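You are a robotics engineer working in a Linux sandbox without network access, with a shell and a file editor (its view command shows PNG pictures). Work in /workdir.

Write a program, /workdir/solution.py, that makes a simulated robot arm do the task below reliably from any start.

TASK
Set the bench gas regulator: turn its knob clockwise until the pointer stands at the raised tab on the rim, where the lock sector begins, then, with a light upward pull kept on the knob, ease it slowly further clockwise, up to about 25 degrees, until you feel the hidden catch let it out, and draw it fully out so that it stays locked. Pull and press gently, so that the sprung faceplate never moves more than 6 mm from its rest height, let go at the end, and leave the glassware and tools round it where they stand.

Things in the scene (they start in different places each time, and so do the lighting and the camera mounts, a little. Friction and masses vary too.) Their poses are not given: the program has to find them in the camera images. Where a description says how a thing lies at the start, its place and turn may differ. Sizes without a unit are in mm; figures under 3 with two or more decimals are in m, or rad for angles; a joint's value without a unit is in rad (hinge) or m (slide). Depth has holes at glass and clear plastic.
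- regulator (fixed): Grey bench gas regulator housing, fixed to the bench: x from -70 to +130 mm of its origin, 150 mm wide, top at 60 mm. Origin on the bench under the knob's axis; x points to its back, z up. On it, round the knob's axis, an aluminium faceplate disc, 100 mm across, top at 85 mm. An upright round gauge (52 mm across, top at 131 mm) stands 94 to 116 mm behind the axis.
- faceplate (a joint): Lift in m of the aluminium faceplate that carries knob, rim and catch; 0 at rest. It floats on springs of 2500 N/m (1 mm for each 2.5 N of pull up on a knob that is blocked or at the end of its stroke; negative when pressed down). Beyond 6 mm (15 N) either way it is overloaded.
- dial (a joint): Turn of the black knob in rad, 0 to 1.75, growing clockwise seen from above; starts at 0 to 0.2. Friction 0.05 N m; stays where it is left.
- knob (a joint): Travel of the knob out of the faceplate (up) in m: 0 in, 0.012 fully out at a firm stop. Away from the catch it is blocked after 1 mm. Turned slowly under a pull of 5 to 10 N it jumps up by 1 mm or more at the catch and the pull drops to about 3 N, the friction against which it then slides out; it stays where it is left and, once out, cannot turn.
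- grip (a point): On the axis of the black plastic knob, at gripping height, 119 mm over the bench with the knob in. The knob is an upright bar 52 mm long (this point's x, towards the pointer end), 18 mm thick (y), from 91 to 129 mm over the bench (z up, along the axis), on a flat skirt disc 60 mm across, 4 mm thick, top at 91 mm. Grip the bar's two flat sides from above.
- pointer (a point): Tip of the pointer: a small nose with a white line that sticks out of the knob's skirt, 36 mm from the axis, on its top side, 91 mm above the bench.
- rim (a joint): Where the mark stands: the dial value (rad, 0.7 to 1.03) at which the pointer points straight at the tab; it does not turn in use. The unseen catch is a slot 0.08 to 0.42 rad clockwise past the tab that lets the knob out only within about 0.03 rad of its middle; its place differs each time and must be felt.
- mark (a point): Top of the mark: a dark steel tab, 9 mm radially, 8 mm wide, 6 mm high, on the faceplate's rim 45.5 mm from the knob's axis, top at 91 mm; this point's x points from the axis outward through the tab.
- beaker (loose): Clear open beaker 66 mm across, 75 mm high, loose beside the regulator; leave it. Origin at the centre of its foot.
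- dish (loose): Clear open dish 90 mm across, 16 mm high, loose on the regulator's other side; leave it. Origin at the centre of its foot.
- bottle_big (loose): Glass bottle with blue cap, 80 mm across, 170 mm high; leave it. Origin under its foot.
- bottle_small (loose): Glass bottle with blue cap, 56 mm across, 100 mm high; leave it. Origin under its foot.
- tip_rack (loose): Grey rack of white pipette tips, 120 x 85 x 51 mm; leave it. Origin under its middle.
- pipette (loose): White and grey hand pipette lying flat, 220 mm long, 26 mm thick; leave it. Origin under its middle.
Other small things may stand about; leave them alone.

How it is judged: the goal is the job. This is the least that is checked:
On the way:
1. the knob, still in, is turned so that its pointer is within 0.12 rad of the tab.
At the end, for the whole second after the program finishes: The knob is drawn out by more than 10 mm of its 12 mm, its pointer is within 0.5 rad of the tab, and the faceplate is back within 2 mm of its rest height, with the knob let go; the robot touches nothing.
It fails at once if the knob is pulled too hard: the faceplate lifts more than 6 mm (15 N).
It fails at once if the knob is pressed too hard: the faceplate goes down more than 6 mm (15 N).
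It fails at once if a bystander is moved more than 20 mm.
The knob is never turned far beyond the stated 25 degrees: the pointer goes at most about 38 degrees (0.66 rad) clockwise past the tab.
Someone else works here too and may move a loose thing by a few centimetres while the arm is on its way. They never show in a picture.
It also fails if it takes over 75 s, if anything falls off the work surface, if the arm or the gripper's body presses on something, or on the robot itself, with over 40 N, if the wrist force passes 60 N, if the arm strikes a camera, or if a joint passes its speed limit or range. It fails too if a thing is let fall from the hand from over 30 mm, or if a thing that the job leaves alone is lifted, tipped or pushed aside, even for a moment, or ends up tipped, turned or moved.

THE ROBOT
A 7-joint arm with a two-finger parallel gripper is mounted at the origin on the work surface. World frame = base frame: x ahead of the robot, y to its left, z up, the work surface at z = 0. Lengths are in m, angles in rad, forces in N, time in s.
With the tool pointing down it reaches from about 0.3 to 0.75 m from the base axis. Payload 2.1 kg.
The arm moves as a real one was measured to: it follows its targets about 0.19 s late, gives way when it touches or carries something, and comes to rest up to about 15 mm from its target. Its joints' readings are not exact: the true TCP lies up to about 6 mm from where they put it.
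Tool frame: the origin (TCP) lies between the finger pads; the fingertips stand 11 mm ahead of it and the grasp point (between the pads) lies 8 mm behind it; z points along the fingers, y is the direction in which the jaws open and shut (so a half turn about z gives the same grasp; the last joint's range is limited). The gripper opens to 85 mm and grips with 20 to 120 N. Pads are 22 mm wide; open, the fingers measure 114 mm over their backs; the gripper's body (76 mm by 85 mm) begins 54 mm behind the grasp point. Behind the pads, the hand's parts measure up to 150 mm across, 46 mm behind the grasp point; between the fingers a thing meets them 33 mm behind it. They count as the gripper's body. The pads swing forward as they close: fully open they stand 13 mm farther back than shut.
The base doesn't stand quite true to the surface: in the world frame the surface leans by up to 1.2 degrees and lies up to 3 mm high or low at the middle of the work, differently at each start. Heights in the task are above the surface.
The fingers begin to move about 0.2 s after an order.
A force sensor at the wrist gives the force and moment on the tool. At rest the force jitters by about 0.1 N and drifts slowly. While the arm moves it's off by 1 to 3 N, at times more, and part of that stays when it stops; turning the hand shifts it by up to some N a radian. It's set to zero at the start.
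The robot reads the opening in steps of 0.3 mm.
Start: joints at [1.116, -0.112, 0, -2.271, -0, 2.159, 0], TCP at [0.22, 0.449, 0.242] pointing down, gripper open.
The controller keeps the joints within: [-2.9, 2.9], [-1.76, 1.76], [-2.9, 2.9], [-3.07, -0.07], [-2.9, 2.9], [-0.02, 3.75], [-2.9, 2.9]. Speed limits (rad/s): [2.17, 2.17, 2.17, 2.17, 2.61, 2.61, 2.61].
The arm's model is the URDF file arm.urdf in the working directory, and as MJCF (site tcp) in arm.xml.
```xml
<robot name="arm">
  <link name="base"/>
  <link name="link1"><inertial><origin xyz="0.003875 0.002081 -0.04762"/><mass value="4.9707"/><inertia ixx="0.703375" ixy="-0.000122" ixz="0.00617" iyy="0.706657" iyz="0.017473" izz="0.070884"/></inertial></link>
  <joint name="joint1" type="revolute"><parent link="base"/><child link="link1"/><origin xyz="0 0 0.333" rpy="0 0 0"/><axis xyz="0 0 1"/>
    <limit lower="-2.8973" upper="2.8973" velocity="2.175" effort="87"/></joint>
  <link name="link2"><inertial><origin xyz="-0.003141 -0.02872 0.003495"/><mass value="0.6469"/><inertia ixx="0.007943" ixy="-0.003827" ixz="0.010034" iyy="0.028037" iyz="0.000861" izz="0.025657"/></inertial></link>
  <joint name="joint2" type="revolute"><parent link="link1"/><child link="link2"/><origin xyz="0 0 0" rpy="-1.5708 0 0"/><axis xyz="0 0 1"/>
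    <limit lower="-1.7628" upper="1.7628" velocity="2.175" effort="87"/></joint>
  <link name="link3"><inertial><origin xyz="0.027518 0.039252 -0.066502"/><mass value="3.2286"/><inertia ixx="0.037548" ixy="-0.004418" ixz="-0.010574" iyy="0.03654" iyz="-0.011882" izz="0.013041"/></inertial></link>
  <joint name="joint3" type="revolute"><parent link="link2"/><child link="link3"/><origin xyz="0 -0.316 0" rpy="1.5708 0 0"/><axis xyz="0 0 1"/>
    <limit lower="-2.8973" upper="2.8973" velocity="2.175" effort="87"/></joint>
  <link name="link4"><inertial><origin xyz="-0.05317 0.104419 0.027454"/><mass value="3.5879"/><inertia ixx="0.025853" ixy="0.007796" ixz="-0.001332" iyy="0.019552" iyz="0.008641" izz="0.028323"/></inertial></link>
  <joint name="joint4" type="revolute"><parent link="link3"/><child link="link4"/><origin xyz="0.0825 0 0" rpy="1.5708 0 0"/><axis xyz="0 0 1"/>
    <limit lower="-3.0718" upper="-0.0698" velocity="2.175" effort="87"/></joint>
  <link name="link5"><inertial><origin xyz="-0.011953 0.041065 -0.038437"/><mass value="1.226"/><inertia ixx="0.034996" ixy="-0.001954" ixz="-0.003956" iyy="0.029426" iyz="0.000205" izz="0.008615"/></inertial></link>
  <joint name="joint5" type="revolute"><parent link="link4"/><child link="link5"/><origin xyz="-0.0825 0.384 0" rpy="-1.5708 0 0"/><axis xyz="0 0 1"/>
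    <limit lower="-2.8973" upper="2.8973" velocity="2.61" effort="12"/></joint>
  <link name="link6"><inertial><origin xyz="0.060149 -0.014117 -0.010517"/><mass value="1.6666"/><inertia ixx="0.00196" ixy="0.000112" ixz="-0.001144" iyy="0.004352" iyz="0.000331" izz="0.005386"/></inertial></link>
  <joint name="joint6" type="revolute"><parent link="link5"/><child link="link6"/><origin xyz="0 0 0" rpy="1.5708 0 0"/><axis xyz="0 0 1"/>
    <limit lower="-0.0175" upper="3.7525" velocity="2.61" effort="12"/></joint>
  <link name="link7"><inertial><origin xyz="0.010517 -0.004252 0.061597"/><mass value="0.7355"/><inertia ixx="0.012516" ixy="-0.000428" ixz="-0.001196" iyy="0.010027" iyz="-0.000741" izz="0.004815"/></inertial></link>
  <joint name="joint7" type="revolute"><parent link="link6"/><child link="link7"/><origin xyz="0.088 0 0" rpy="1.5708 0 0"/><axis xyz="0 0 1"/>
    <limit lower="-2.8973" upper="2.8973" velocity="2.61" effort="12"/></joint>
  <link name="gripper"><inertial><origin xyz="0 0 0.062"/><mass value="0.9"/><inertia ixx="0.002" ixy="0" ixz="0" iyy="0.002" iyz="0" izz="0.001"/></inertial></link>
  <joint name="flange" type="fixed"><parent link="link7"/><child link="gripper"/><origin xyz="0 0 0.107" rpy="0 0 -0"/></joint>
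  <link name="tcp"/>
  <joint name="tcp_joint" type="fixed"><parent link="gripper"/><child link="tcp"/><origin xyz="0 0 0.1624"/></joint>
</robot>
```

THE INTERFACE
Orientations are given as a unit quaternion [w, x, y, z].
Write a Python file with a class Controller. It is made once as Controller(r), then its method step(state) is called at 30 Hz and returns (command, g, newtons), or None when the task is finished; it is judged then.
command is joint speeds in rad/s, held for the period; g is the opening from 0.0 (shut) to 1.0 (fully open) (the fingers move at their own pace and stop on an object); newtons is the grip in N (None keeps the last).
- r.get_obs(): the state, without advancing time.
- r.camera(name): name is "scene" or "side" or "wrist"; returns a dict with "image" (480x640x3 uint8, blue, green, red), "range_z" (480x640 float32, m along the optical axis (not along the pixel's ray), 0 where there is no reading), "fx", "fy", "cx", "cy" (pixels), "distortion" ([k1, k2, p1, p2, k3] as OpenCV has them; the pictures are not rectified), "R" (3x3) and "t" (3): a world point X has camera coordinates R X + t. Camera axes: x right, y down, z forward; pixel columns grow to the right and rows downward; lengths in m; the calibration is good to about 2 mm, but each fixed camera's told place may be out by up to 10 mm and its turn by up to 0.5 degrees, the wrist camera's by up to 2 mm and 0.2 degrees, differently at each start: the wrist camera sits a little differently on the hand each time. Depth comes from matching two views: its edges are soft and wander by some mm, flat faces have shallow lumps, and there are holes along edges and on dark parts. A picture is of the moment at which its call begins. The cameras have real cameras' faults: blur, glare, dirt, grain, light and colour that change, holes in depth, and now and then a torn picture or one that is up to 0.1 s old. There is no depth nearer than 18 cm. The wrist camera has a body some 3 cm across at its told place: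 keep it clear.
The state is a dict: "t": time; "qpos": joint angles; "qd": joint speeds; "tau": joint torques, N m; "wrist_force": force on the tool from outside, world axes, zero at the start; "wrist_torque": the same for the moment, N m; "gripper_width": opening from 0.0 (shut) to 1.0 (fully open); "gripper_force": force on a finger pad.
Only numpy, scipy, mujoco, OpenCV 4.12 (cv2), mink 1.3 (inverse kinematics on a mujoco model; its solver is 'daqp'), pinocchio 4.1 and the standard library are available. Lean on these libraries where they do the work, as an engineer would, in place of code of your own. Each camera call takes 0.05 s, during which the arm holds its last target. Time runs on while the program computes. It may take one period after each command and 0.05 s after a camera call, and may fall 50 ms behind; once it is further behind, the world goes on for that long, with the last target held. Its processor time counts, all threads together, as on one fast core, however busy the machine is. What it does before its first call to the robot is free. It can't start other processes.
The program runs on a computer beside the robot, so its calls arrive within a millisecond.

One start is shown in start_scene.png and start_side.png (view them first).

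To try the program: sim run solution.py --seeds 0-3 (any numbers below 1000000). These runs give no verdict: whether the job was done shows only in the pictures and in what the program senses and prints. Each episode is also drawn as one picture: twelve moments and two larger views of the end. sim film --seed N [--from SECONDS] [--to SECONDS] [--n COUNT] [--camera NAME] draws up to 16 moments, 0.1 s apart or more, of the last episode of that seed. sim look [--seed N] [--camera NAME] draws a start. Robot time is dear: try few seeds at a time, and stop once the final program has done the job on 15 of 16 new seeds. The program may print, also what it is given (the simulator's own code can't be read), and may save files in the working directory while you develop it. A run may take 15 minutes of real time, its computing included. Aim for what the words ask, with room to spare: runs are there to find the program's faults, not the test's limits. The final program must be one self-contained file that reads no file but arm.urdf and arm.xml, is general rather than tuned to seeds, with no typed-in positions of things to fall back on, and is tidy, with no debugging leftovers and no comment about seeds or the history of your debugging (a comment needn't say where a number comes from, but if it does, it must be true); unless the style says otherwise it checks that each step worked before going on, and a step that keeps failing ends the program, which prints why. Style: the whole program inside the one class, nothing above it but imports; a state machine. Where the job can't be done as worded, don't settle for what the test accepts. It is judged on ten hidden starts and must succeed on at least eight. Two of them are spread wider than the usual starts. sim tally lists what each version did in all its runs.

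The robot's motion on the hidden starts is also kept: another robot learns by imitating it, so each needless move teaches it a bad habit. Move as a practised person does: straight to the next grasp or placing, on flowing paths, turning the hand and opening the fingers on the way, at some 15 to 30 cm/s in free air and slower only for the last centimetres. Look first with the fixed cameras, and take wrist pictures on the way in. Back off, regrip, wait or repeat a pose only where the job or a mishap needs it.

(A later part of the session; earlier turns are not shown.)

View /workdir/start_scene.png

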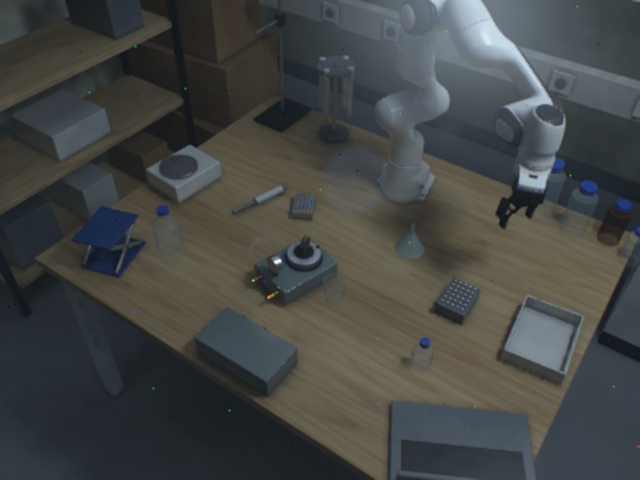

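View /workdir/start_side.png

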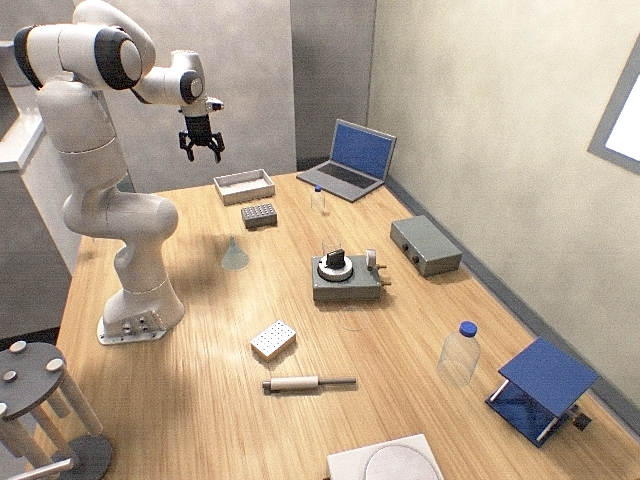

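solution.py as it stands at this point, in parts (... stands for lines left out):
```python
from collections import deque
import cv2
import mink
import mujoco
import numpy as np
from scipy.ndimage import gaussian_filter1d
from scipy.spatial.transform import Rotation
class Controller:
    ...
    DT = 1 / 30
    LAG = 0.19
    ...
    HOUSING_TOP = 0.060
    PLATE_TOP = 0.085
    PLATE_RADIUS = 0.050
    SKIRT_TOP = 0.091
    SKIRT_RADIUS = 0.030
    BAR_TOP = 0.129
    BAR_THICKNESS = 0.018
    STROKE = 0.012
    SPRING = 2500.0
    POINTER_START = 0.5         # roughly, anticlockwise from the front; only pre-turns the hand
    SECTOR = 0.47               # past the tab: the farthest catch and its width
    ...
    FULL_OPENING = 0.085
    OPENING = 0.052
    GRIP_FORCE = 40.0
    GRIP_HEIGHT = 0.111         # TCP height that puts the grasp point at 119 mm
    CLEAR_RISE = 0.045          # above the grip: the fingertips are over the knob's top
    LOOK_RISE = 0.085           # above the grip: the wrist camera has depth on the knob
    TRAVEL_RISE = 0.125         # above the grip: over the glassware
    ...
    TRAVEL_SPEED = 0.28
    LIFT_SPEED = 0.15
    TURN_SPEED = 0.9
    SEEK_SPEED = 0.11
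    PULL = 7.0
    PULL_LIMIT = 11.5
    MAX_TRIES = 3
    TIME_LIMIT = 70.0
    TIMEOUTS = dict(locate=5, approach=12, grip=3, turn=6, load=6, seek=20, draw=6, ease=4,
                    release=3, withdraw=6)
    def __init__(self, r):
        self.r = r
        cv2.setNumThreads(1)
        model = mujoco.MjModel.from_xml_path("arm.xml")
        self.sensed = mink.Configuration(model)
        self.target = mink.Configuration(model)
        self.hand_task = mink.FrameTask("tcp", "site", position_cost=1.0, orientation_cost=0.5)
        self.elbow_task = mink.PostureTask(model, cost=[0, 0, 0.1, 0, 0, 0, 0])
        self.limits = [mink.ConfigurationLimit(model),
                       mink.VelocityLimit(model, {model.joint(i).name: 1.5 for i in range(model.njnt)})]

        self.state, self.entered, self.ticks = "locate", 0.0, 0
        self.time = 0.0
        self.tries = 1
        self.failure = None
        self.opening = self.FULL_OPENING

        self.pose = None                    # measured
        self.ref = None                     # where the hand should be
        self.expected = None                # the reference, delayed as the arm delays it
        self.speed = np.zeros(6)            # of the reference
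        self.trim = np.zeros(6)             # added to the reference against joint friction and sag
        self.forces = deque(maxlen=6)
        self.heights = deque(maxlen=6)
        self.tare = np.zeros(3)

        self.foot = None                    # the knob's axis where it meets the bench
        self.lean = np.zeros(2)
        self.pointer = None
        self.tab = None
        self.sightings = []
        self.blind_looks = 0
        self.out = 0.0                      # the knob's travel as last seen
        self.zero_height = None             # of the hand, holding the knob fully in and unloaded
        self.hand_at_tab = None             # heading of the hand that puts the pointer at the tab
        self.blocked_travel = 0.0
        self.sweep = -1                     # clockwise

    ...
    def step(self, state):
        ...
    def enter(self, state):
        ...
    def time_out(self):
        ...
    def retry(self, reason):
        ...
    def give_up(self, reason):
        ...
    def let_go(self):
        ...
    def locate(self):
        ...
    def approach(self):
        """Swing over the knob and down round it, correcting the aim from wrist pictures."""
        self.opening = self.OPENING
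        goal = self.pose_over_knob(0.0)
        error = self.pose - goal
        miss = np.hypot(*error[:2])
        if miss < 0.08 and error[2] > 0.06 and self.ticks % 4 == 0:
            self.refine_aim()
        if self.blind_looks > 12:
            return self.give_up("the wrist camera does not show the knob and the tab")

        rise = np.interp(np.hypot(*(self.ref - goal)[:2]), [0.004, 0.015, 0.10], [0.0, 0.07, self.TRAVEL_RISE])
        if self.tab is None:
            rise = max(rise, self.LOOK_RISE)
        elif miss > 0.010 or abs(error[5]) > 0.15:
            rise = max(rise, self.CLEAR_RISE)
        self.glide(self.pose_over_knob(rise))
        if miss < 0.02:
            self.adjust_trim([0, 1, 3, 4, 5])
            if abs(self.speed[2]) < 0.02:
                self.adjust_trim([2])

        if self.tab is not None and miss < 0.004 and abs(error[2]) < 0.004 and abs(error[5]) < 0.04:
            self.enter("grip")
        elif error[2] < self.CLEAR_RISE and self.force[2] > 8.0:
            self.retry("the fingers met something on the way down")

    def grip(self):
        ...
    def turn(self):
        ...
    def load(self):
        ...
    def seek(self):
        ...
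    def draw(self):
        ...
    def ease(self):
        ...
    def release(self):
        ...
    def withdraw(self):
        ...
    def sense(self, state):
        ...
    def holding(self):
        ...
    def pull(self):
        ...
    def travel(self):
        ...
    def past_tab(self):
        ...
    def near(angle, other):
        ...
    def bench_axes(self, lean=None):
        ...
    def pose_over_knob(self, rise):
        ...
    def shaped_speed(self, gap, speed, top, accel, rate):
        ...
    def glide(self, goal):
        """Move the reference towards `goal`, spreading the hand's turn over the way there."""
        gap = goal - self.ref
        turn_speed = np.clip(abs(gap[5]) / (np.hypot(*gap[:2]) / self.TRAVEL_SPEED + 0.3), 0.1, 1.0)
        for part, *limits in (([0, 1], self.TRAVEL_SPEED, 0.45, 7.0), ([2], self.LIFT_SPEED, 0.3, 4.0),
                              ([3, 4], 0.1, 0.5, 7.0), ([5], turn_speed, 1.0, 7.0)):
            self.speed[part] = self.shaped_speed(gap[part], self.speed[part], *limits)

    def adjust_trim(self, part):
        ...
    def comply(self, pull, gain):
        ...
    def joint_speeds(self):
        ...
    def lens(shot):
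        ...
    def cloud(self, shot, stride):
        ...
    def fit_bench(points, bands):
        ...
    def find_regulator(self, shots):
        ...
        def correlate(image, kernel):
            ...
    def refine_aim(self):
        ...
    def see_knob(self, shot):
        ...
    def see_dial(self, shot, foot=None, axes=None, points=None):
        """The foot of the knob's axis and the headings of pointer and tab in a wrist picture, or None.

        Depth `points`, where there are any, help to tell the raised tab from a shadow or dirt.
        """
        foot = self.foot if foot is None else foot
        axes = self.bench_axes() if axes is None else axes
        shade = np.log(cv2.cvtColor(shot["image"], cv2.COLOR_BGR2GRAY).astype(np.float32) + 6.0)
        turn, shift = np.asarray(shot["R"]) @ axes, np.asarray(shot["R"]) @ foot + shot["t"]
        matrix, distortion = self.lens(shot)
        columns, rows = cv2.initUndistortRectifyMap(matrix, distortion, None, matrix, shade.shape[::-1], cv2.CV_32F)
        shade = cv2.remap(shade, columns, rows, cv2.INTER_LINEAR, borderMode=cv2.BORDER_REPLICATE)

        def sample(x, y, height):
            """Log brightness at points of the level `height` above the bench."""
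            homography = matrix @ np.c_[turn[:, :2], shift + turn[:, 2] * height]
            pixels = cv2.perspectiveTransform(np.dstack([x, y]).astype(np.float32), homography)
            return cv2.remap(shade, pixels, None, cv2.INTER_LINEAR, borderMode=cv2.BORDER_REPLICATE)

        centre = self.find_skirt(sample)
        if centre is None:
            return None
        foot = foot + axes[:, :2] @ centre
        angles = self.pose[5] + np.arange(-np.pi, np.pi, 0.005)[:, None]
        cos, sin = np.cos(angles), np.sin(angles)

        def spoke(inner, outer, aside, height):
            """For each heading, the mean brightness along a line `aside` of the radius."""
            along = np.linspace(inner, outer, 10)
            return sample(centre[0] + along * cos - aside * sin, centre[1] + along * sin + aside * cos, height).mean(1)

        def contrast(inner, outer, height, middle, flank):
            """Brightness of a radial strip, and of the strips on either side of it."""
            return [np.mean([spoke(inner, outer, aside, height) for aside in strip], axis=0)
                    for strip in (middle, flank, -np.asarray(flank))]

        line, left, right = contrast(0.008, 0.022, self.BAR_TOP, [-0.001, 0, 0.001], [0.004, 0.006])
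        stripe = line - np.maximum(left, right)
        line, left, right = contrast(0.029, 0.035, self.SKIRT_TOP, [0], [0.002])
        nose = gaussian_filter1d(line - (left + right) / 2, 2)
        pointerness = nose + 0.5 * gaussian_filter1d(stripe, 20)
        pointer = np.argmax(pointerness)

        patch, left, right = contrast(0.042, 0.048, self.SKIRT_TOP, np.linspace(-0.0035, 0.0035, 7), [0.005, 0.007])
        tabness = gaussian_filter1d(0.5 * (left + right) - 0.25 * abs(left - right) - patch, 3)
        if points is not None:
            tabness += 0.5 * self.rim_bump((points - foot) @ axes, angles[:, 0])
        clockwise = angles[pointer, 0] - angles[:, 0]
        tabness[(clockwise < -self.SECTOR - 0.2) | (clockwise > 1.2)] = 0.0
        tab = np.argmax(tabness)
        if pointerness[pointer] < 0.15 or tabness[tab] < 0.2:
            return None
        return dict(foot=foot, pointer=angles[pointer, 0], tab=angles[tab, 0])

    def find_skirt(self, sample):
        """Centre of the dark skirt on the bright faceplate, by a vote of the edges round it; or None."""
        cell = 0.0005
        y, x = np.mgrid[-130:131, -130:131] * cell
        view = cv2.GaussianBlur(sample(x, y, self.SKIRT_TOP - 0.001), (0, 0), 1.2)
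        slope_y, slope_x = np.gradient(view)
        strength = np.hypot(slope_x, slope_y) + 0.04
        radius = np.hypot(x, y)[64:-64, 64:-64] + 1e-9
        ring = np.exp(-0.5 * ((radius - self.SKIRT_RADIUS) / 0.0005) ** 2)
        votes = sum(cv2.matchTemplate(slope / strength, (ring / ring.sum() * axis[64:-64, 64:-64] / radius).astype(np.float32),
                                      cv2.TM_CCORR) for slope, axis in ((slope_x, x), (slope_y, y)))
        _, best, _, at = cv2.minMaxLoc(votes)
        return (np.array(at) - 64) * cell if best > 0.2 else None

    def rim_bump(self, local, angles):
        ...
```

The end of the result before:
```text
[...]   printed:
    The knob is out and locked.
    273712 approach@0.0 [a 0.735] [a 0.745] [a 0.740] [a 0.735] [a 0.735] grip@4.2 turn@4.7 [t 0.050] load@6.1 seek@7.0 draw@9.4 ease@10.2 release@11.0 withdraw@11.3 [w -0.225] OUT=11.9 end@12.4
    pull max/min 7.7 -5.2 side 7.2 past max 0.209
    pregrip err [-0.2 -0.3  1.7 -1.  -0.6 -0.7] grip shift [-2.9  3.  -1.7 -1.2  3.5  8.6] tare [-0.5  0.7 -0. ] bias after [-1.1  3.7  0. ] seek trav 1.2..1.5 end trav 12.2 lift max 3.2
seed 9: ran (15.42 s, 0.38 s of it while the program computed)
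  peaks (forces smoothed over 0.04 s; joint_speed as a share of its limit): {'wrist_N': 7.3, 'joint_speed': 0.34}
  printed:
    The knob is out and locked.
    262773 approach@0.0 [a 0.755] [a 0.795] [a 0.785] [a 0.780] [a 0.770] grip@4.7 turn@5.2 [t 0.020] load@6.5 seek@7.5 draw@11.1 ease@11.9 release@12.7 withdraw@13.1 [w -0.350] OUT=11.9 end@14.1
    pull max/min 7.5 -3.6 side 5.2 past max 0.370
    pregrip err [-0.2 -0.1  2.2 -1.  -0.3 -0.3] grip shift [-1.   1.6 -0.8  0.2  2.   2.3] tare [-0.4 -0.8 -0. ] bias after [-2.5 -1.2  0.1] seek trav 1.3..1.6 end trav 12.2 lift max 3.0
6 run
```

```bash
cd /workdir; cat > tv2.py <<'E'
import pickle,glob,numpy as np,cv2
from solution import Controller
from scipy.spatial.transform import Rotation as Rot
np.set_printoptions(precision=1,suppress=True,linewidth=200)
C=Controller(None); ims=[]
for f in sorted(glob.glob('data/r*.pkl')):
    d=pickle.load(open(f,'rb'))
    for n,st,t,pose,foot,lean,c in d['pics']:
        if st=='turn':
            C.pose,C.foot,C.lean=pose,foot,lean
            s=C.see_dial(c); A=Rot.from_euler('XYZ',pose[3:]).as_matrix()
            cam=-np.array(c['R']).T@c['t']
            print(f,'foot in hand',(s['foot']-pose[:3])@A*1e3,'ptr-hand %.3f'%(s['pointer']-pose[5]),'cam',(cam-pose[:3])@A*1e3)
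            im=(255*(c['image']/255.)**.6).astype(np.uint8)
            for h in(.091,.129):
                X=np.array(c['R'])@(s['foot']+[0,0,h])+c['t']; cv2.circle(im,(int(X[0]/X[2]*c['fx']+c['cx']),int(X[1]/X[2]*c['fy']+c['cy'])),2,(0,0,255),-1)
            ims.append(im[60:,140:620])
cv2.imwrite('pics/w.png',np.vstack([np.hstack(ims[:4]),np.hstack(ims[4:8])]))
d=pickle.load(open('data/r258399.pkl','rb')); L=d['log']
for a,b in zip(L[60:140:3],L[63::3]): print('%.2f'%a['t'],a['state'],(a['pose']-a['goal'])*1e3,'v',(b['pose']-a['pose'])[[0,1,2,5]]/(b['t']-a['t'])*100)
E
python tv2.py
```

View /workdir/pics/w.png

```text
data/r234961.pkl foot in hand [   0.4    1.4 -113.2] ptr-hand 0.003 cam [ 78.   26.2 132. ]
data/r258399.pkl foot in hand [  -0.5    0.5 -112.5] ptr-hand -0.002 cam [ 78.   26.2 132. ]
data/r259380.pkl foot in hand [  -0.3    2.9 -113.3] ptr-hand -0.002 cam [ 78.   26.2 132. ]
data/r262773.pkl foot in hand [  -1.1    0.2 -113.2] ptr-hand 0.003 cam [ 78.   26.2 132. ]
data/r269018.pkl foot in hand [  -0.4    1.3 -106.5] ptr-hand -0.002 cam [ 78.   26.2 132. ]
data/r273712.pkl foot in hand [  -1.4    1.7 -112.9] ptr-hand 0.008 cam [ 78.   26.2 132. ]
data/r282288.pkl foot in hand [  -2.2    0.8 -106.4] ptr-hand 0.018 cam [ 78.   26.2 132. ]
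data/r297041.pkl foot in hand [   0.1    2.  -112.4] ptr-hand -0.002 cam [ 78.   26.2 132. ]
2.44 approach [-71.  116.3 127.8   4.3  -3.4 237.9] v [ 12.4 -24.    0.7 -31.8]
2.54 approach [-58.6  92.3 128.5   3.8  -4.2 206.1] v [ 12.6 -23.6  -0.8 -32.1]
2.64 approach [-46.   68.6 127.8   3.2  -4.8 174. ] v [ 11.7 -20.8  -5.4 -31.6]
2.79 approach [-26.2  42.7 120.5  13.5 -12.5  80.6] v [  7.7 -14.3  -9.1 -23. ]
2.89 approach [-18.3  28.3 111.6  13.2  -7.8  42.1] v [  4.9  -8.7  -7.9 -16. ]
3.04 approach [-10.9  15.2  99.8  13.5   0.7  18. ] v [ 3.  -4.3 -5.7 -8.1]
3.19 approach [-6.1  8.7 91.5 13.4  2.7 -2. ] v [ 2.3 -1.6 -6.4 -1.8]
3.34 approach [-2.3  6.4 82.  12.1  1.4 -8.6] v [ 2.5 -0.6 -8.1  1.3]
3.44 approach [  0.6   5.5  74.   10.1   1.3 -11.8] v [  1.5  -0.7 -10.6   2.1]
3.59 approach [ 2.8  4.5 58.1  6.3  0.7 -8.7] v [  0.2  -0.7 -11.4   1.9]
3.69 approach [ 3.   3.9 46.7  3.9  1.2 -6.7] v [ -0.5  -0.8 -12.4   1.7]
3.79 approach [ 2.5  3.1 34.3  1.6  1.  -5.1] v [ -1.2  -0.8 -11.5   1.3]
3.89 approach [ 1.3  2.2 22.7 -0.   2.9 -3.7] v [-1.  -0.8 -8.5  1.1]
3.99 approach [ 0.3  1.5 14.2 -0.8  5.3 -2.6] v [-0.3 -0.7 -5.   0.9]
4.09 approach [-0.   0.8  9.2 -1.1  6.1 -1.7] v [ 0.1 -0.5 -2.5  0.6]
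4.19 approach [ 0.1  0.3  6.7 -1.1  5.2 -1.1] v [ 0.2 -0.4 -1.   0.6]
4.29 approach [ 0.3 -0.   5.8 -1.3  3.6 -0.5] v [ 0.2 -0.2 -0.4  0.5]
4.39 approach [ 0.5 -0.2  5.4 -1.4  1.9 -0. ] v [ 0.  -0.1 -0.3  0.4]
4.49 approach [ 0.5 -0.3  5.1 -1.5  0.5  0.3] v [-0.2  0.  -0.6  0.3]
4.59 approach [ 0.3 -0.3  4.5 -1.6 -0.4  0.6] v [-0.2  0.  -0.8  0.2]
4.69 grip [ 0.1 -0.3  3.7 -1.6 -0.8  0.7] v [-0.2  0.  -0.9  0.1]
4.79 grip [-0.1 -0.2  2.8 -1.6 -0.8  0.8] v [-0.1  0.  -0.8  0.1]
4.89 grip [-0.2 -0.2  2.  -1.6 -0.5  0.9] v [-0.   0.  -0.5  0. ]
4.99 grip [-0.2 -0.2  1.5 -1.5 -0.2  0.9] v [-0.   0.  -0.2 -0. ]
5.09 grip [-0.3 -0.2  1.4 -1.5 -0.1  0.9] v [-0.9  3.4 -1.1  7.1]
5.19 turn [-1.2  3.2  0.3 -1.2  2.   8. ] v [-0.  -0.5 -0.1  3. ]
5.29 turn [-1.2  2.6  0.2 -3.8  1.5 11. ] v [-0.  -0.1  0.  -0.2]
```

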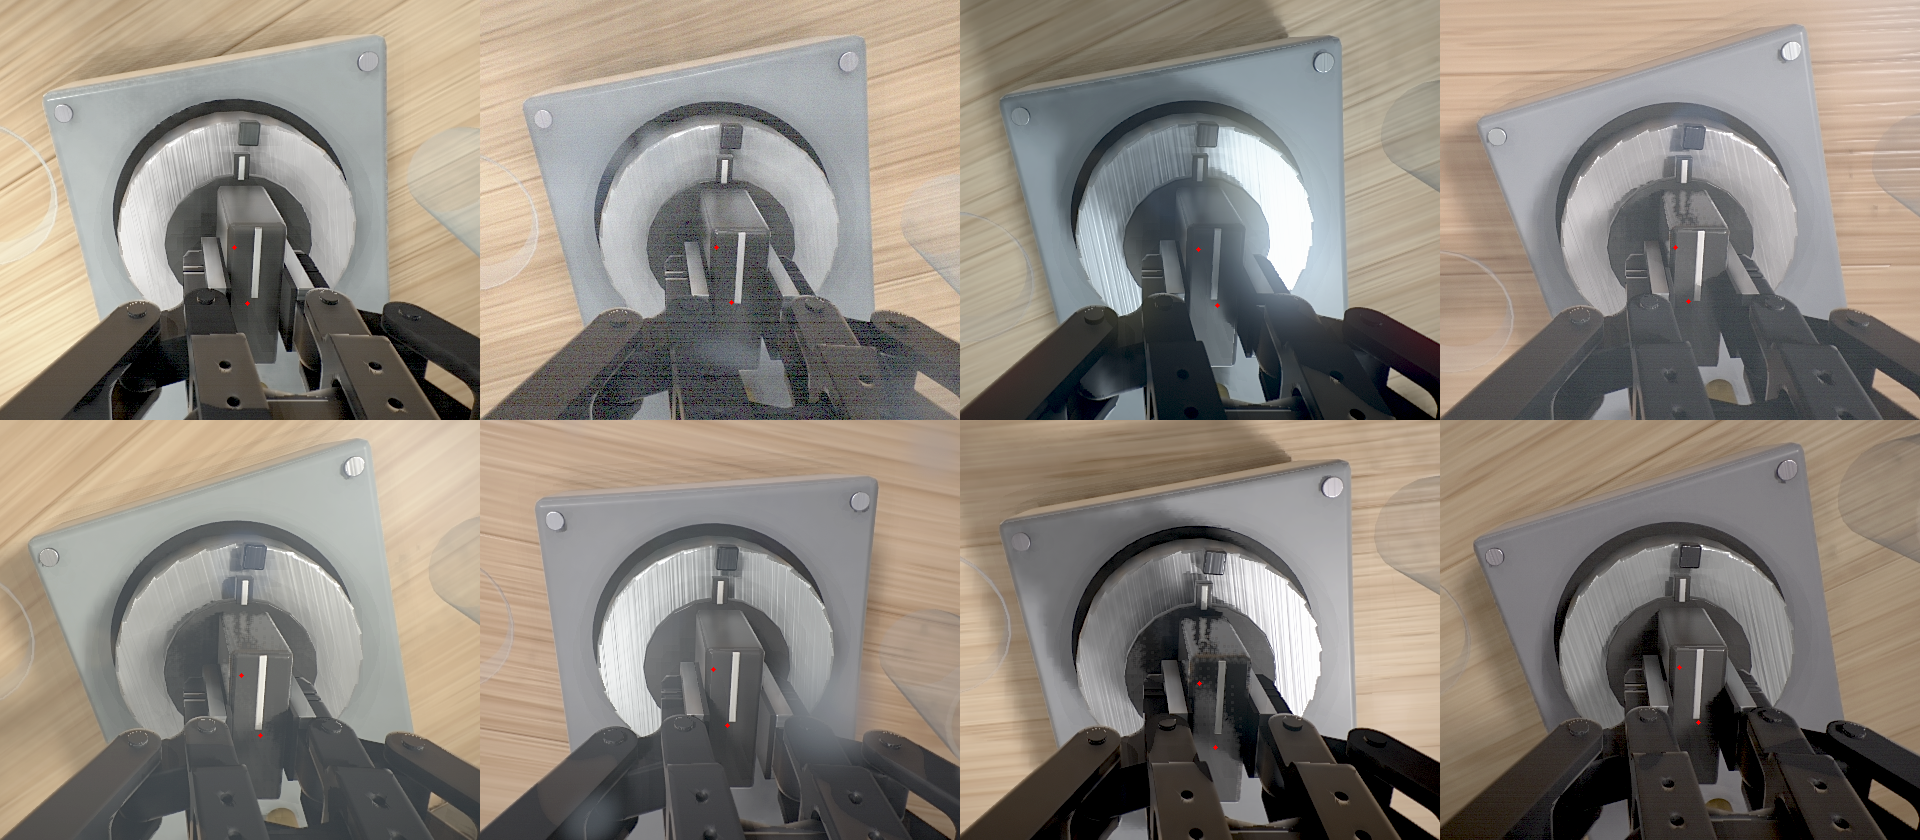

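```bash
cd /workdir; python - <<'E'
s=open('solution.py').read()
def rep(a,b):
    global s
    assert s.count(a)==1,a
    s=s.replace(a,b)
rep("self.LIFT_SPEED, 0.3, 4.0","self.LIFT_SPEED, 0.3, 4.5")
rep("abs(self.speed[2]) < 0.02","abs(self.speed[2]) < 0.04")
rep("abs(error[2]) < 0.004 and","-0.004 < error[2] < 0.006 and")
open('solution.py','w').write(s)
E
cat solution.py devtail.py > f1.py; cat >> f1.py <<'E'
Dev=Controller
class Controller(Dev):
    # fault: no pull on the forward sweep, so the catch is missed
    def comply(s,pull,gain):
        Dev.comply(s,0.5 if s.state=='seek' and s.sweep<0 else pull,gain*(2 if s.state=='seek' and s.sweep<0 else 1))
E
cat solution.py devtail.py > f2.py; cat >> f2.py <<'E'
Dev=Controller
class Controller(Dev):
    # faults: let go early in the sweep, then again with the knob part way out
    def seek(s):
        if s.tries==1 and s.past_tab()>0.03: return s.retry('injected')
        Dev.seek(s)
    def draw(s):
        if s.tries==2 and s.travel()>0.003: return s.retry('injected')
        Dev.draw(s)
E
sim run f1.py --seeds 9 | grep -v drawn; sim run f2.py --seeds 7 | grep -v drawn
cat > tv3.py <<'E'
import pickle,glob,numpy as np,cv2
from solution import Controller
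rng=np.random.default_rng(0); C=Controller(None)
def dark(i): return np.clip(i*.25+rng.normal(0,3,i.shape),0,255)
def bright(i): return np.clip(i*3.,0,255)
def blur(i): return cv2.GaussianBlur(i,(0,0),2.5)
def haze(i): return i*.4+110
def blot(i):
    y,x=np.mgrid[:480,:640]; m=np.exp(-((x-rng.uniform(270,400))**2+(y-rng.uniform(150,280))**2)/2/18**2)[...,None]*.9
    return i*(1-m)+rng.choice([20,200])*m
R={}
for f in sorted(glob.glob('data/r*.pkl')):
    d=pickle.load(open(f,'rb'))
    for n,st,t,pose,foot,lean,c in d['pics']:
        if st=='approach':
            C.pose,C.foot,C.lean=pose,foot,lean; s=C.see_knob(c)
            if s is None: continue
            for g in(dark,bright,blur,haze,blot):
                o=C.see_knob(dict(c,image=g(c['image']).astype(np.uint8)))
                R.setdefault(g.__name__,[]).append([np.nan]*3 if o is None else [np.linalg.norm(o['foot']-s['foot'])*1e3,abs(o['pointer']-s['pointer']),abs(o['tab']-s['tab'])])
for k,v in R.items():
    v=np.array(v); print(k,len(v),'none',np.isnan(v[:,0]).sum(),'p90',np.nanpercentile(v,90,0).round(3),'max',np.nanmax(v,0).round(3))
E
python tv3.py
```

```text
seed 9: ran (18.34 s, 0.38 s of it while the program computed)
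  peaks (forces smoothed over 0.04 s; joint_speed as a share of its limit): {'wrist_N': 7.5, 'joint_speed': 0.34}
  printed:
    The knob is out and locked.
    262773 approach@0.0 [a 0.755] [a 0.800] [a 0.785] [a 0.775] [a 0.775] [a 0.770] grip@4.4 turn@4.9 [t 0.030] load@6.2 seek@7.2 draw@14.0 ease@14.9 release@15.7 withdraw@16.0 [w -0.365] OUT=12.0 end@17.0
    pull max/min 7.2 -4.2 side 4.9 past max 0.490
    pregrip err [ 1.  -0.2  4.1 -1.4  2.1 -0. ] grip shift [-1.5  2.3 -1.2  0.1  2.7  2.6] tare [-0.4 -0.7 -0. ] bias after [-2.4 -0.8  0.1] seek trav 1.1..1.5 end trav 12.3 lift max 3.3
1 run
seed 7: ran (25.37 s, 0.4 s of it while the program computed)
  peaks (forces smoothed over 0.04 s; joint_speed as a share of its limit): {'wrist_N': 7.52, 'joint_speed': 0.34}
  printed:
    Try 1: injected.
    Try 2: injected.
    The knob is out and locked.
    259380 approach@0.0 [a 0.845] [a 0.840] [a 0.835] [a 0.835] [a 0.825] grip@4.0 turn@4.5 [t 0.035] load@6.0 seek@7.0 ease@7.7 release@8.4 withdraw@8.8 [w -0.045] OUT=1.3 approach@9.8 [a -0.050] [a -0.055] [a -0.055] [a -0.060] grip@11.2 turn@11.8 [t -0.030] load@12.3 seek@13.6 draw@16.3 ease@16.4 release@17.2 withdraw@17.5 [w -0.255] OUT=8.3 approach@18.5 [a -0.250] [a -0.245] [a -0.260] [a -0.255] grip@19.9 draw@20.4 ease@21.9 release@22.7 withdraw@23.0 [w -0.280] OUT=12.3 end@24.0
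    pull max/min 7.6 -4.4 side 4.7 past max 0.269
    pregrip err [ 1.  -1.3  4.2 -0.1  2.5 -0.1] grip shift [-1.0000e+00  8.0000e+00 -9.4000e+00  5.4000e+00  2.1000e+00  1.1129e+03] tare [ 0.  -1.5 -0. ] bias after [-0.8 -1.3  0.1] seek trav 0.4..1.4 end trav 1.3 lift max 3.2
1 run
dark 49 none 0 p90 [0.5   0.015 0.01 ] max [1.    0.115 0.015]
bright 49 none 2 p90 [0.824 0.026 0.027] max [1.5   2.985 3.89 ]
blur 49 none 2 p90 [0.707 0.027 0.015] max [1.581 0.045 0.02 ]
haze 49 none 10 p90 [0.5   0.011 0.03 ] max [0.5   0.02  0.035]
blot 49 none 0 p90 [0.5   0.011 0.011] max [1.    2.935 3.38 ]
```

```bash
cd /workdir; python - <<'E'
s=open('solution.py').read()
def rep(a,b):
    global s
    assert s.count(a)==1,a
    s=s.replace(a,b)
rep('''        shade = np.log(cv2.cvtColor(shot["image"], cv2.COLOR_BGR2GRAY).astype(np.float32) + 6.0)
''','''        grey = cv2.cvtColor(shot["image"], cv2.COLOR_BGR2GRAY).astype(np.float32)
        haze = 0.8 * float(np.percentile(grey[::8, ::8], 2))
        shade = np.log(np.maximum(grey - haze, 0.0) + 6.0)
''')
rep('''        pointer = np.argmax(pointerness)
''','''        pointerness[abs(angles[:, 0] - self.pose[5]) > 1.2] = 0.0
        pointer = np.argmax(pointerness)
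''')
rep("pointerness[pointer] < 0.15","pointerness[pointer] < 0.12")
rep('''        radius = np.hypot(x, y)[64:-64, 64:-64] + 1e-9
        ring = np.exp(-0.5 * ((radius - self.SKIRT_RADIUS) / 0.0005) ** 2)
        votes = sum(cv2.matchTemplate(slope / strength, (ring / ring.sum() * axis[64:-64, 64:-64] / radius).astype(np.float32),
                                      cv2.TM_CCORR) for slope, axis in ((slope_x, x), (slope_y, y)))
''','''        x, y = (axis[search:-search, search:-search].astype(np.float32) for axis in (x, y))
        ring = np.exp(-0.5 * ((np.hypot(x, y) - self.SKIRT_RADIUS) / cell) ** 2)
        ring /= ring.sum() * self.SKIRT_RADIUS
        votes = (cv2.matchTemplate(slope_x / strength, ring * x, cv2.TM_CCORR)
                 + cv2.matchTemplate(slope_y / strength, ring * y, cv2.TM_CCORR))
''')
rep("        cell = 0.0005\n","        cell, search = 0.0005, 64\n")
rep("(np.array(at) - 64)","(np.array(at) - search)")
rep('''        self.sweep = -1                     # clockwise''','''        self.sweep = -1                     # direction of the search: -1 clockwise, 1 back''')
rep("self.blocked_travel = 0.0\n","self.blocked_travel = 0.0           # the knob's travel under the pull, away from the catch\n")
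rep('''        self.pointer = None
        self.tab = None
''','''        self.pointer = None                 # heading
        self.tab = None                     # heading
''')
open('solution.py','w').write(s)
E
python tv3.py; awk 'length>120' solution.py; sed -n 1,290p solution.py
```

```text
dark 49 none 0 p90 [0.541 0.015 0.01 ] max [1.    0.075 0.015]
bright 49 none 1 p90 [0.795 0.02  0.025] max [1.5  0.04 0.05]
blur 49 none 0 p90 [1.    0.03  0.015] max [1.581 0.055 0.02 ]
haze 49 none 0 p90 [0.5   0.015 0.011] max [0.707 0.095 0.02 ]
blot 49 none 0 p90 [0.    0.005 0.01 ] max [1.    0.03  0.045]
from collections import deque

import cv2
import mink
import mujoco
import numpy as np
from scipy.ndimage import gaussian_filter1d
from scipy.spatial.transform import Rotation


class Controller:
    """Sets the gas regulator: turn the knob to the tab, feel for the catch, draw the knob out.

    A state machine: locate, approach, grip, turn, load, seek, draw, ease, release, withdraw.
    Each state is a method that moves the hand's reference pose for one period, checks its own
    result and names the next state.

    A pose is [x, y, z, lean about x, lean about y, heading]. Headings grow anticlockwise seen from
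    above. The hand's heading is that of its camera side, which is put at the knob's pointer end.
    """

    DT = 1 / 30
    LAG = 0.19

    # The regulator (m, rad, N/m); heights are above the bench.
    HOUSING_TOP = 0.060
    PLATE_TOP = 0.085
    PLATE_RADIUS = 0.050
    SKIRT_TOP = 0.091
    SKIRT_RADIUS = 0.030
    BAR_TOP = 0.129
    BAR_THICKNESS = 0.018
    STROKE = 0.012
    SPRING = 2500.0
    POINTER_START = 0.5         # roughly, anticlockwise from the front; only pre-turns the hand
    SECTOR = 0.47               # past the tab: the farthest catch and its width

    # The hand.
    FULL_OPENING = 0.085
    OPENING = 0.052
    GRIP_FORCE = 40.0
    GRIP_HEIGHT = 0.111         # TCP height that puts the grasp point at 119 mm
    CLEAR_RISE = 0.045          # above the grip: the fingertips are over the knob's top
    LOOK_RISE = 0.085           # above the grip: the wrist camera has depth on the knob
    TRAVEL_RISE = 0.125         # above the grip: over the glassware

    # Motion and force.
    TRAVEL_SPEED = 0.28
    LIFT_SPEED = 0.15
    TURN_SPEED = 0.9
    SEEK_SPEED = 0.11
    PULL = 7.0
    PULL_LIMIT = 11.5

    MAX_TRIES = 3
    TIME_LIMIT = 70.0
    TIMEOUTS = dict(locate=5, approach=12, grip=3, turn=6, load=6, seek=20, draw=6, ease=4,
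                    release=3, withdraw=6)

    def __init__(self, r):
        self.r = r
        cv2.setNumThreads(1)
        model = mujoco.MjModel.from_xml_path("arm.xml")
        self.sensed = mink.Configuration(model)
        self.target = mink.Configuration(model)
        self.hand_task = mink.FrameTask("tcp", "site", position_cost=1.0, orientation_cost=0.5)
        self.elbow_task = mink.PostureTask(model, cost=[0, 0, 0.1, 0, 0, 0, 0])
        self.limits = [mink.ConfigurationLimit(model),
                       mink.VelocityLimit(model, {model.joint(i).name: 1.5 for i in range(model.njnt)})]

        self.state, self.entered, self.ticks = "locate", 0.0, 0
        self.time = 0.0
        self.tries = 1
        self.failure = None
        self.opening = self.FULL_OPENING

        self.pose = None                    # measured
        self.ref = None                     # where the hand should be
        self.expected = None                # the reference, delayed as the arm delays it
        self.speed = np.zeros(6)            # of the reference
        self.trim = np.zeros(6)             # added to the reference against joint friction and sag
        self.forces = deque(maxlen=6)
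        self.heights = deque(maxlen=6)
        self.tare = np.zeros(3)

        self.foot = None                    # the knob's axis where it meets the bench
        self.lean = np.zeros(2)
        self.pointer = None                 # heading
        self.tab = None                     # heading
        self.sightings = []
        self.blind_looks = 0
        self.out = 0.0                      # the knob's travel as last seen
        self.zero_height = None             # of the hand, holding the knob fully in and unloaded
        self.hand_at_tab = None             # heading of the hand that puts the pointer at the tab
        self.blocked_travel = 0.0           # the knob's travel under the pull, away from the catch
        self.sweep = -1                     # direction of the search: -1 clockwise, 1 back

    # ---------------------------------------------------------------- state machine

    def step(self, state):
        self.sense(state)
        if self.time > self.TIME_LIMIT and self.failure is None:
            self.give_up("out of time")
        elif self.time - self.entered > self.TIMEOUTS[self.state]:
            self.time_out()
        if self.state != "end":
            self.ticks += 1
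            getattr(self, self.state)()
        if self.state == "end":
            print(f"Failed: {self.failure}." if self.failure else "The knob is out and locked.")
            return None
        return self.joint_speeds(), self.opening / self.FULL_OPENING, self.GRIP_FORCE

    def enter(self, state):
        self.state, self.entered, self.ticks = state, self.time, 0

    def time_out(self):
        reason = f"'{self.state}' did not finish in time"
        if self.state in ("locate", "release", "withdraw"):
            self.failure = self.failure or reason
            self.enter("end")
        elif self.state == "ease":
            self.enter("release")
        else:
            self.retry(reason)

    def retry(self, reason):
        """Let go and rise; 'withdraw' then looks at the knob and starts another try."""
        print(f"Try {self.tries}: {reason}.")
        if self.tries >= self.MAX_TRIES:
            self.give_up(reason)
        else:
            self.let_go()

    def give_up(self, reason):
        self.failure = reason
        self.let_go()

    def let_go(self):
        self.speed[:] = 0
        if self.state == "locate":
            self.enter("end")
        elif self.state in ("approach", "withdraw"):
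            self.enter("withdraw")
        else:
            self.enter("release" if self.state in ("grip", "release") else "ease")

    # ---------------------------------------------------------------- states

    def locate(self):
        """Find the regulator with the fixed cameras."""
        found = self.find_regulator([self.r.camera("scene"), self.r.camera("side")])
        if found is not None:
            self.foot, front = found
            self.pointer = self.near(front + self.POINTER_START, self.pose[5])
            self.enter("approach")
        elif self.ticks >= self.MAX_TRIES:
            self.give_up("the fixed cameras do not show the regulator")

    def approach(self):
        """Swing over the knob and down round it, correcting the aim from wrist pictures."""
        self.opening = self.OPENING
        goal = self.pose_over_knob(0.0)
        error = self.pose - goal
        miss = np.hypot(*error[:2])
        if miss < 0.08 and error[2] > 0.06 and self.ticks % 4 == 0:
            self.refine_aim()
        if self.blind_looks > 12:
            return self.give_up("the wrist camera does not show the knob and the tab")

        rise = np.interp(np.hypot(*(self.ref - goal)[:2]), [0.004, 0.015, 0.10], [0.0, 0.07, self.TRAVEL_RISE])
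        if self.tab is None:
            rise = max(rise, self.LOOK_RISE)
        elif miss > 0.010 or abs(error[5]) > 0.15:
            rise = max(rise, self.CLEAR_RISE)
        self.glide(self.pose_over_knob(rise))
        if miss < 0.02:
            self.adjust_trim([0, 1, 3, 4, 5])
            if abs(self.speed[2]) < 0.04:
                self.adjust_trim([2])

        if self.tab is not None and miss < 0.004 and -0.004 < error[2] < 0.006 and abs(error[5]) < 0.04:
            self.enter("grip")
        elif error[2] < self.CLEAR_RISE and self.force[2] > 8.0:
            self.retry("the fingers met something on the way down")

    def grip(self):
        """Shut the fingers; the force sensor is zeroed until they are about to touch."""
        self.opening = 0.0
        self.glide(self.pose_over_knob(0.0))
        if self.width > self.BAR_THICKNESS + 0.014:
            self.tare = np.mean(self.forces, axis=0)
        if self.width < self.BAR_THICKNESS - 0.006:
            self.retry("the fingers shut on nothing")
        elif self.holding() and self.pad_force > 0.6 * self.GRIP_FORCE:
            self.zero_height = self.pose[2] - self.out
            self.hand_at_tab = self.pose[5] + self.tab - self.pointer
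            self.enter("draw" if self.out > 0.003 else "turn")

    def turn(self):
        """Turn the knob, unloaded, to the tab; a picture there corrects the joints' reckoning."""
        self.speed[5] = self.shaped_speed(self.hand_at_tab - self.ref[5], self.speed[5], self.TURN_SPEED, 2.5, 7.0)
        self.comply(0.0, gain=0.002)
        if abs(self.hand_at_tab - self.ref[5]) < 0.05:
            self.adjust_trim([5])
        if not self.holding():
            self.retry("the knob slipped from the fingers")
        elif abs(self.past_tab()) < 0.025:
            seen = self.see_dial(self.r.camera("wrist"))
            if seen is not None and abs(seen["tab"] - seen["pointer"]) < 0.2:
                self.hand_at_tab = self.pose[5] + seen["tab"] - seen["pointer"]
            if abs(self.past_tab()) < 0.05:
                self.zero_height += self.travel()
                self.sweep = -1
                self.enter("load")

    def load(self):
        """Build up the light pull."""
        self.speed[5] = 0.0
        self.comply(self.PULL + 1.0, gain=0.004)
        if not self.holding():
            self.retry("the knob slipped from the fingers")
        elif self.travel() > 0.005:
            self.enter("draw")
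        elif self.pull() > self.PULL - 1.0:
            self.blocked_travel = self.travel()
            self.enter("seek")

    def seek(self):
        """Ease the knob through the lock sector under the pull; sweep back if the catch was missed."""
        if self.sweep < 0:
            self.speed[5] = -self.SEEK_SPEED
            self.comply(self.PULL, gain=0.002)
        else:
            self.speed[5] = 0.7 * self.SEEK_SPEED
            self.comply(self.PULL + 1.5, gain=0.002)
        if not self.holding():
            self.retry("the knob slipped from the fingers")
        elif self.travel() > self.blocked_travel + 0.0015:
            self.speed[5] = 0.0
            self.ref[5] = self.pose[5]
            self.enter("draw")
        elif abs(self.ref[5] - self.pose[5]) > 0.12:
            self.retry("the knob does not turn")
        elif self.sweep < 0 and self.past_tab() > self.SECTOR:
            self.sweep = 1
        elif self.sweep > 0 and self.past_tab() < -0.05:
            self.retry("no catch was felt in the lock sector")

    def draw(self):
        """Slide the knob out until the pull builds up against its stop."""
        self.comply(self.PULL + 1.0, gain=0.004)
        stopped = self.ticks > 8 and self.pull() > self.PULL - 0.5 and np.ptp(self.heights) < 0.0006
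        if not self.holding():
            self.retry("the knob slipped from the fingers")
        elif stopped and self.travel() > self.STROKE - 0.002:
            self.enter("ease")
        elif stopped and self.ticks > 30:
            self.blocked_travel = self.travel()
            self.enter("seek")

    def ease(self):
        """Take the pull off, so that the faceplate settles before the fingers open."""
        self.speed[5] = 0.0
        self.comply(0.0, gain=0.005)
        if self.pull() < 3.5:
            self.enter("release")

    def release(self):
        """Open the fingers clear of the knob."""
        self.opening = self.OPENING
        self.speed[:] = 0
        if self.width > self.BAR_THICKNESS + 0.012:
            self.enter("withdraw")

    def withdraw(self):
        """Rise straight up and check in a picture that the knob has stayed out."""
        goal = self.ref.copy()
        goal[2] = self.pose_over_knob(self.LOOK_RISE + self.STROKE)[2]
        self.glide(goal)
        if self.pose[2] < goal[2] - 0.012 or np.any(abs(self.speed) > 0.03):
            return
        if self.failure:
            return self.enter("end")
        seen = self.see_knob(self.r.camera("wrist"))
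        if seen is None or seen["out"] is None:
            return
        if seen["out"] > self.STROKE - 0.002:
            self.enter("end")
        elif self.tries >= self.MAX_TRIES:
```

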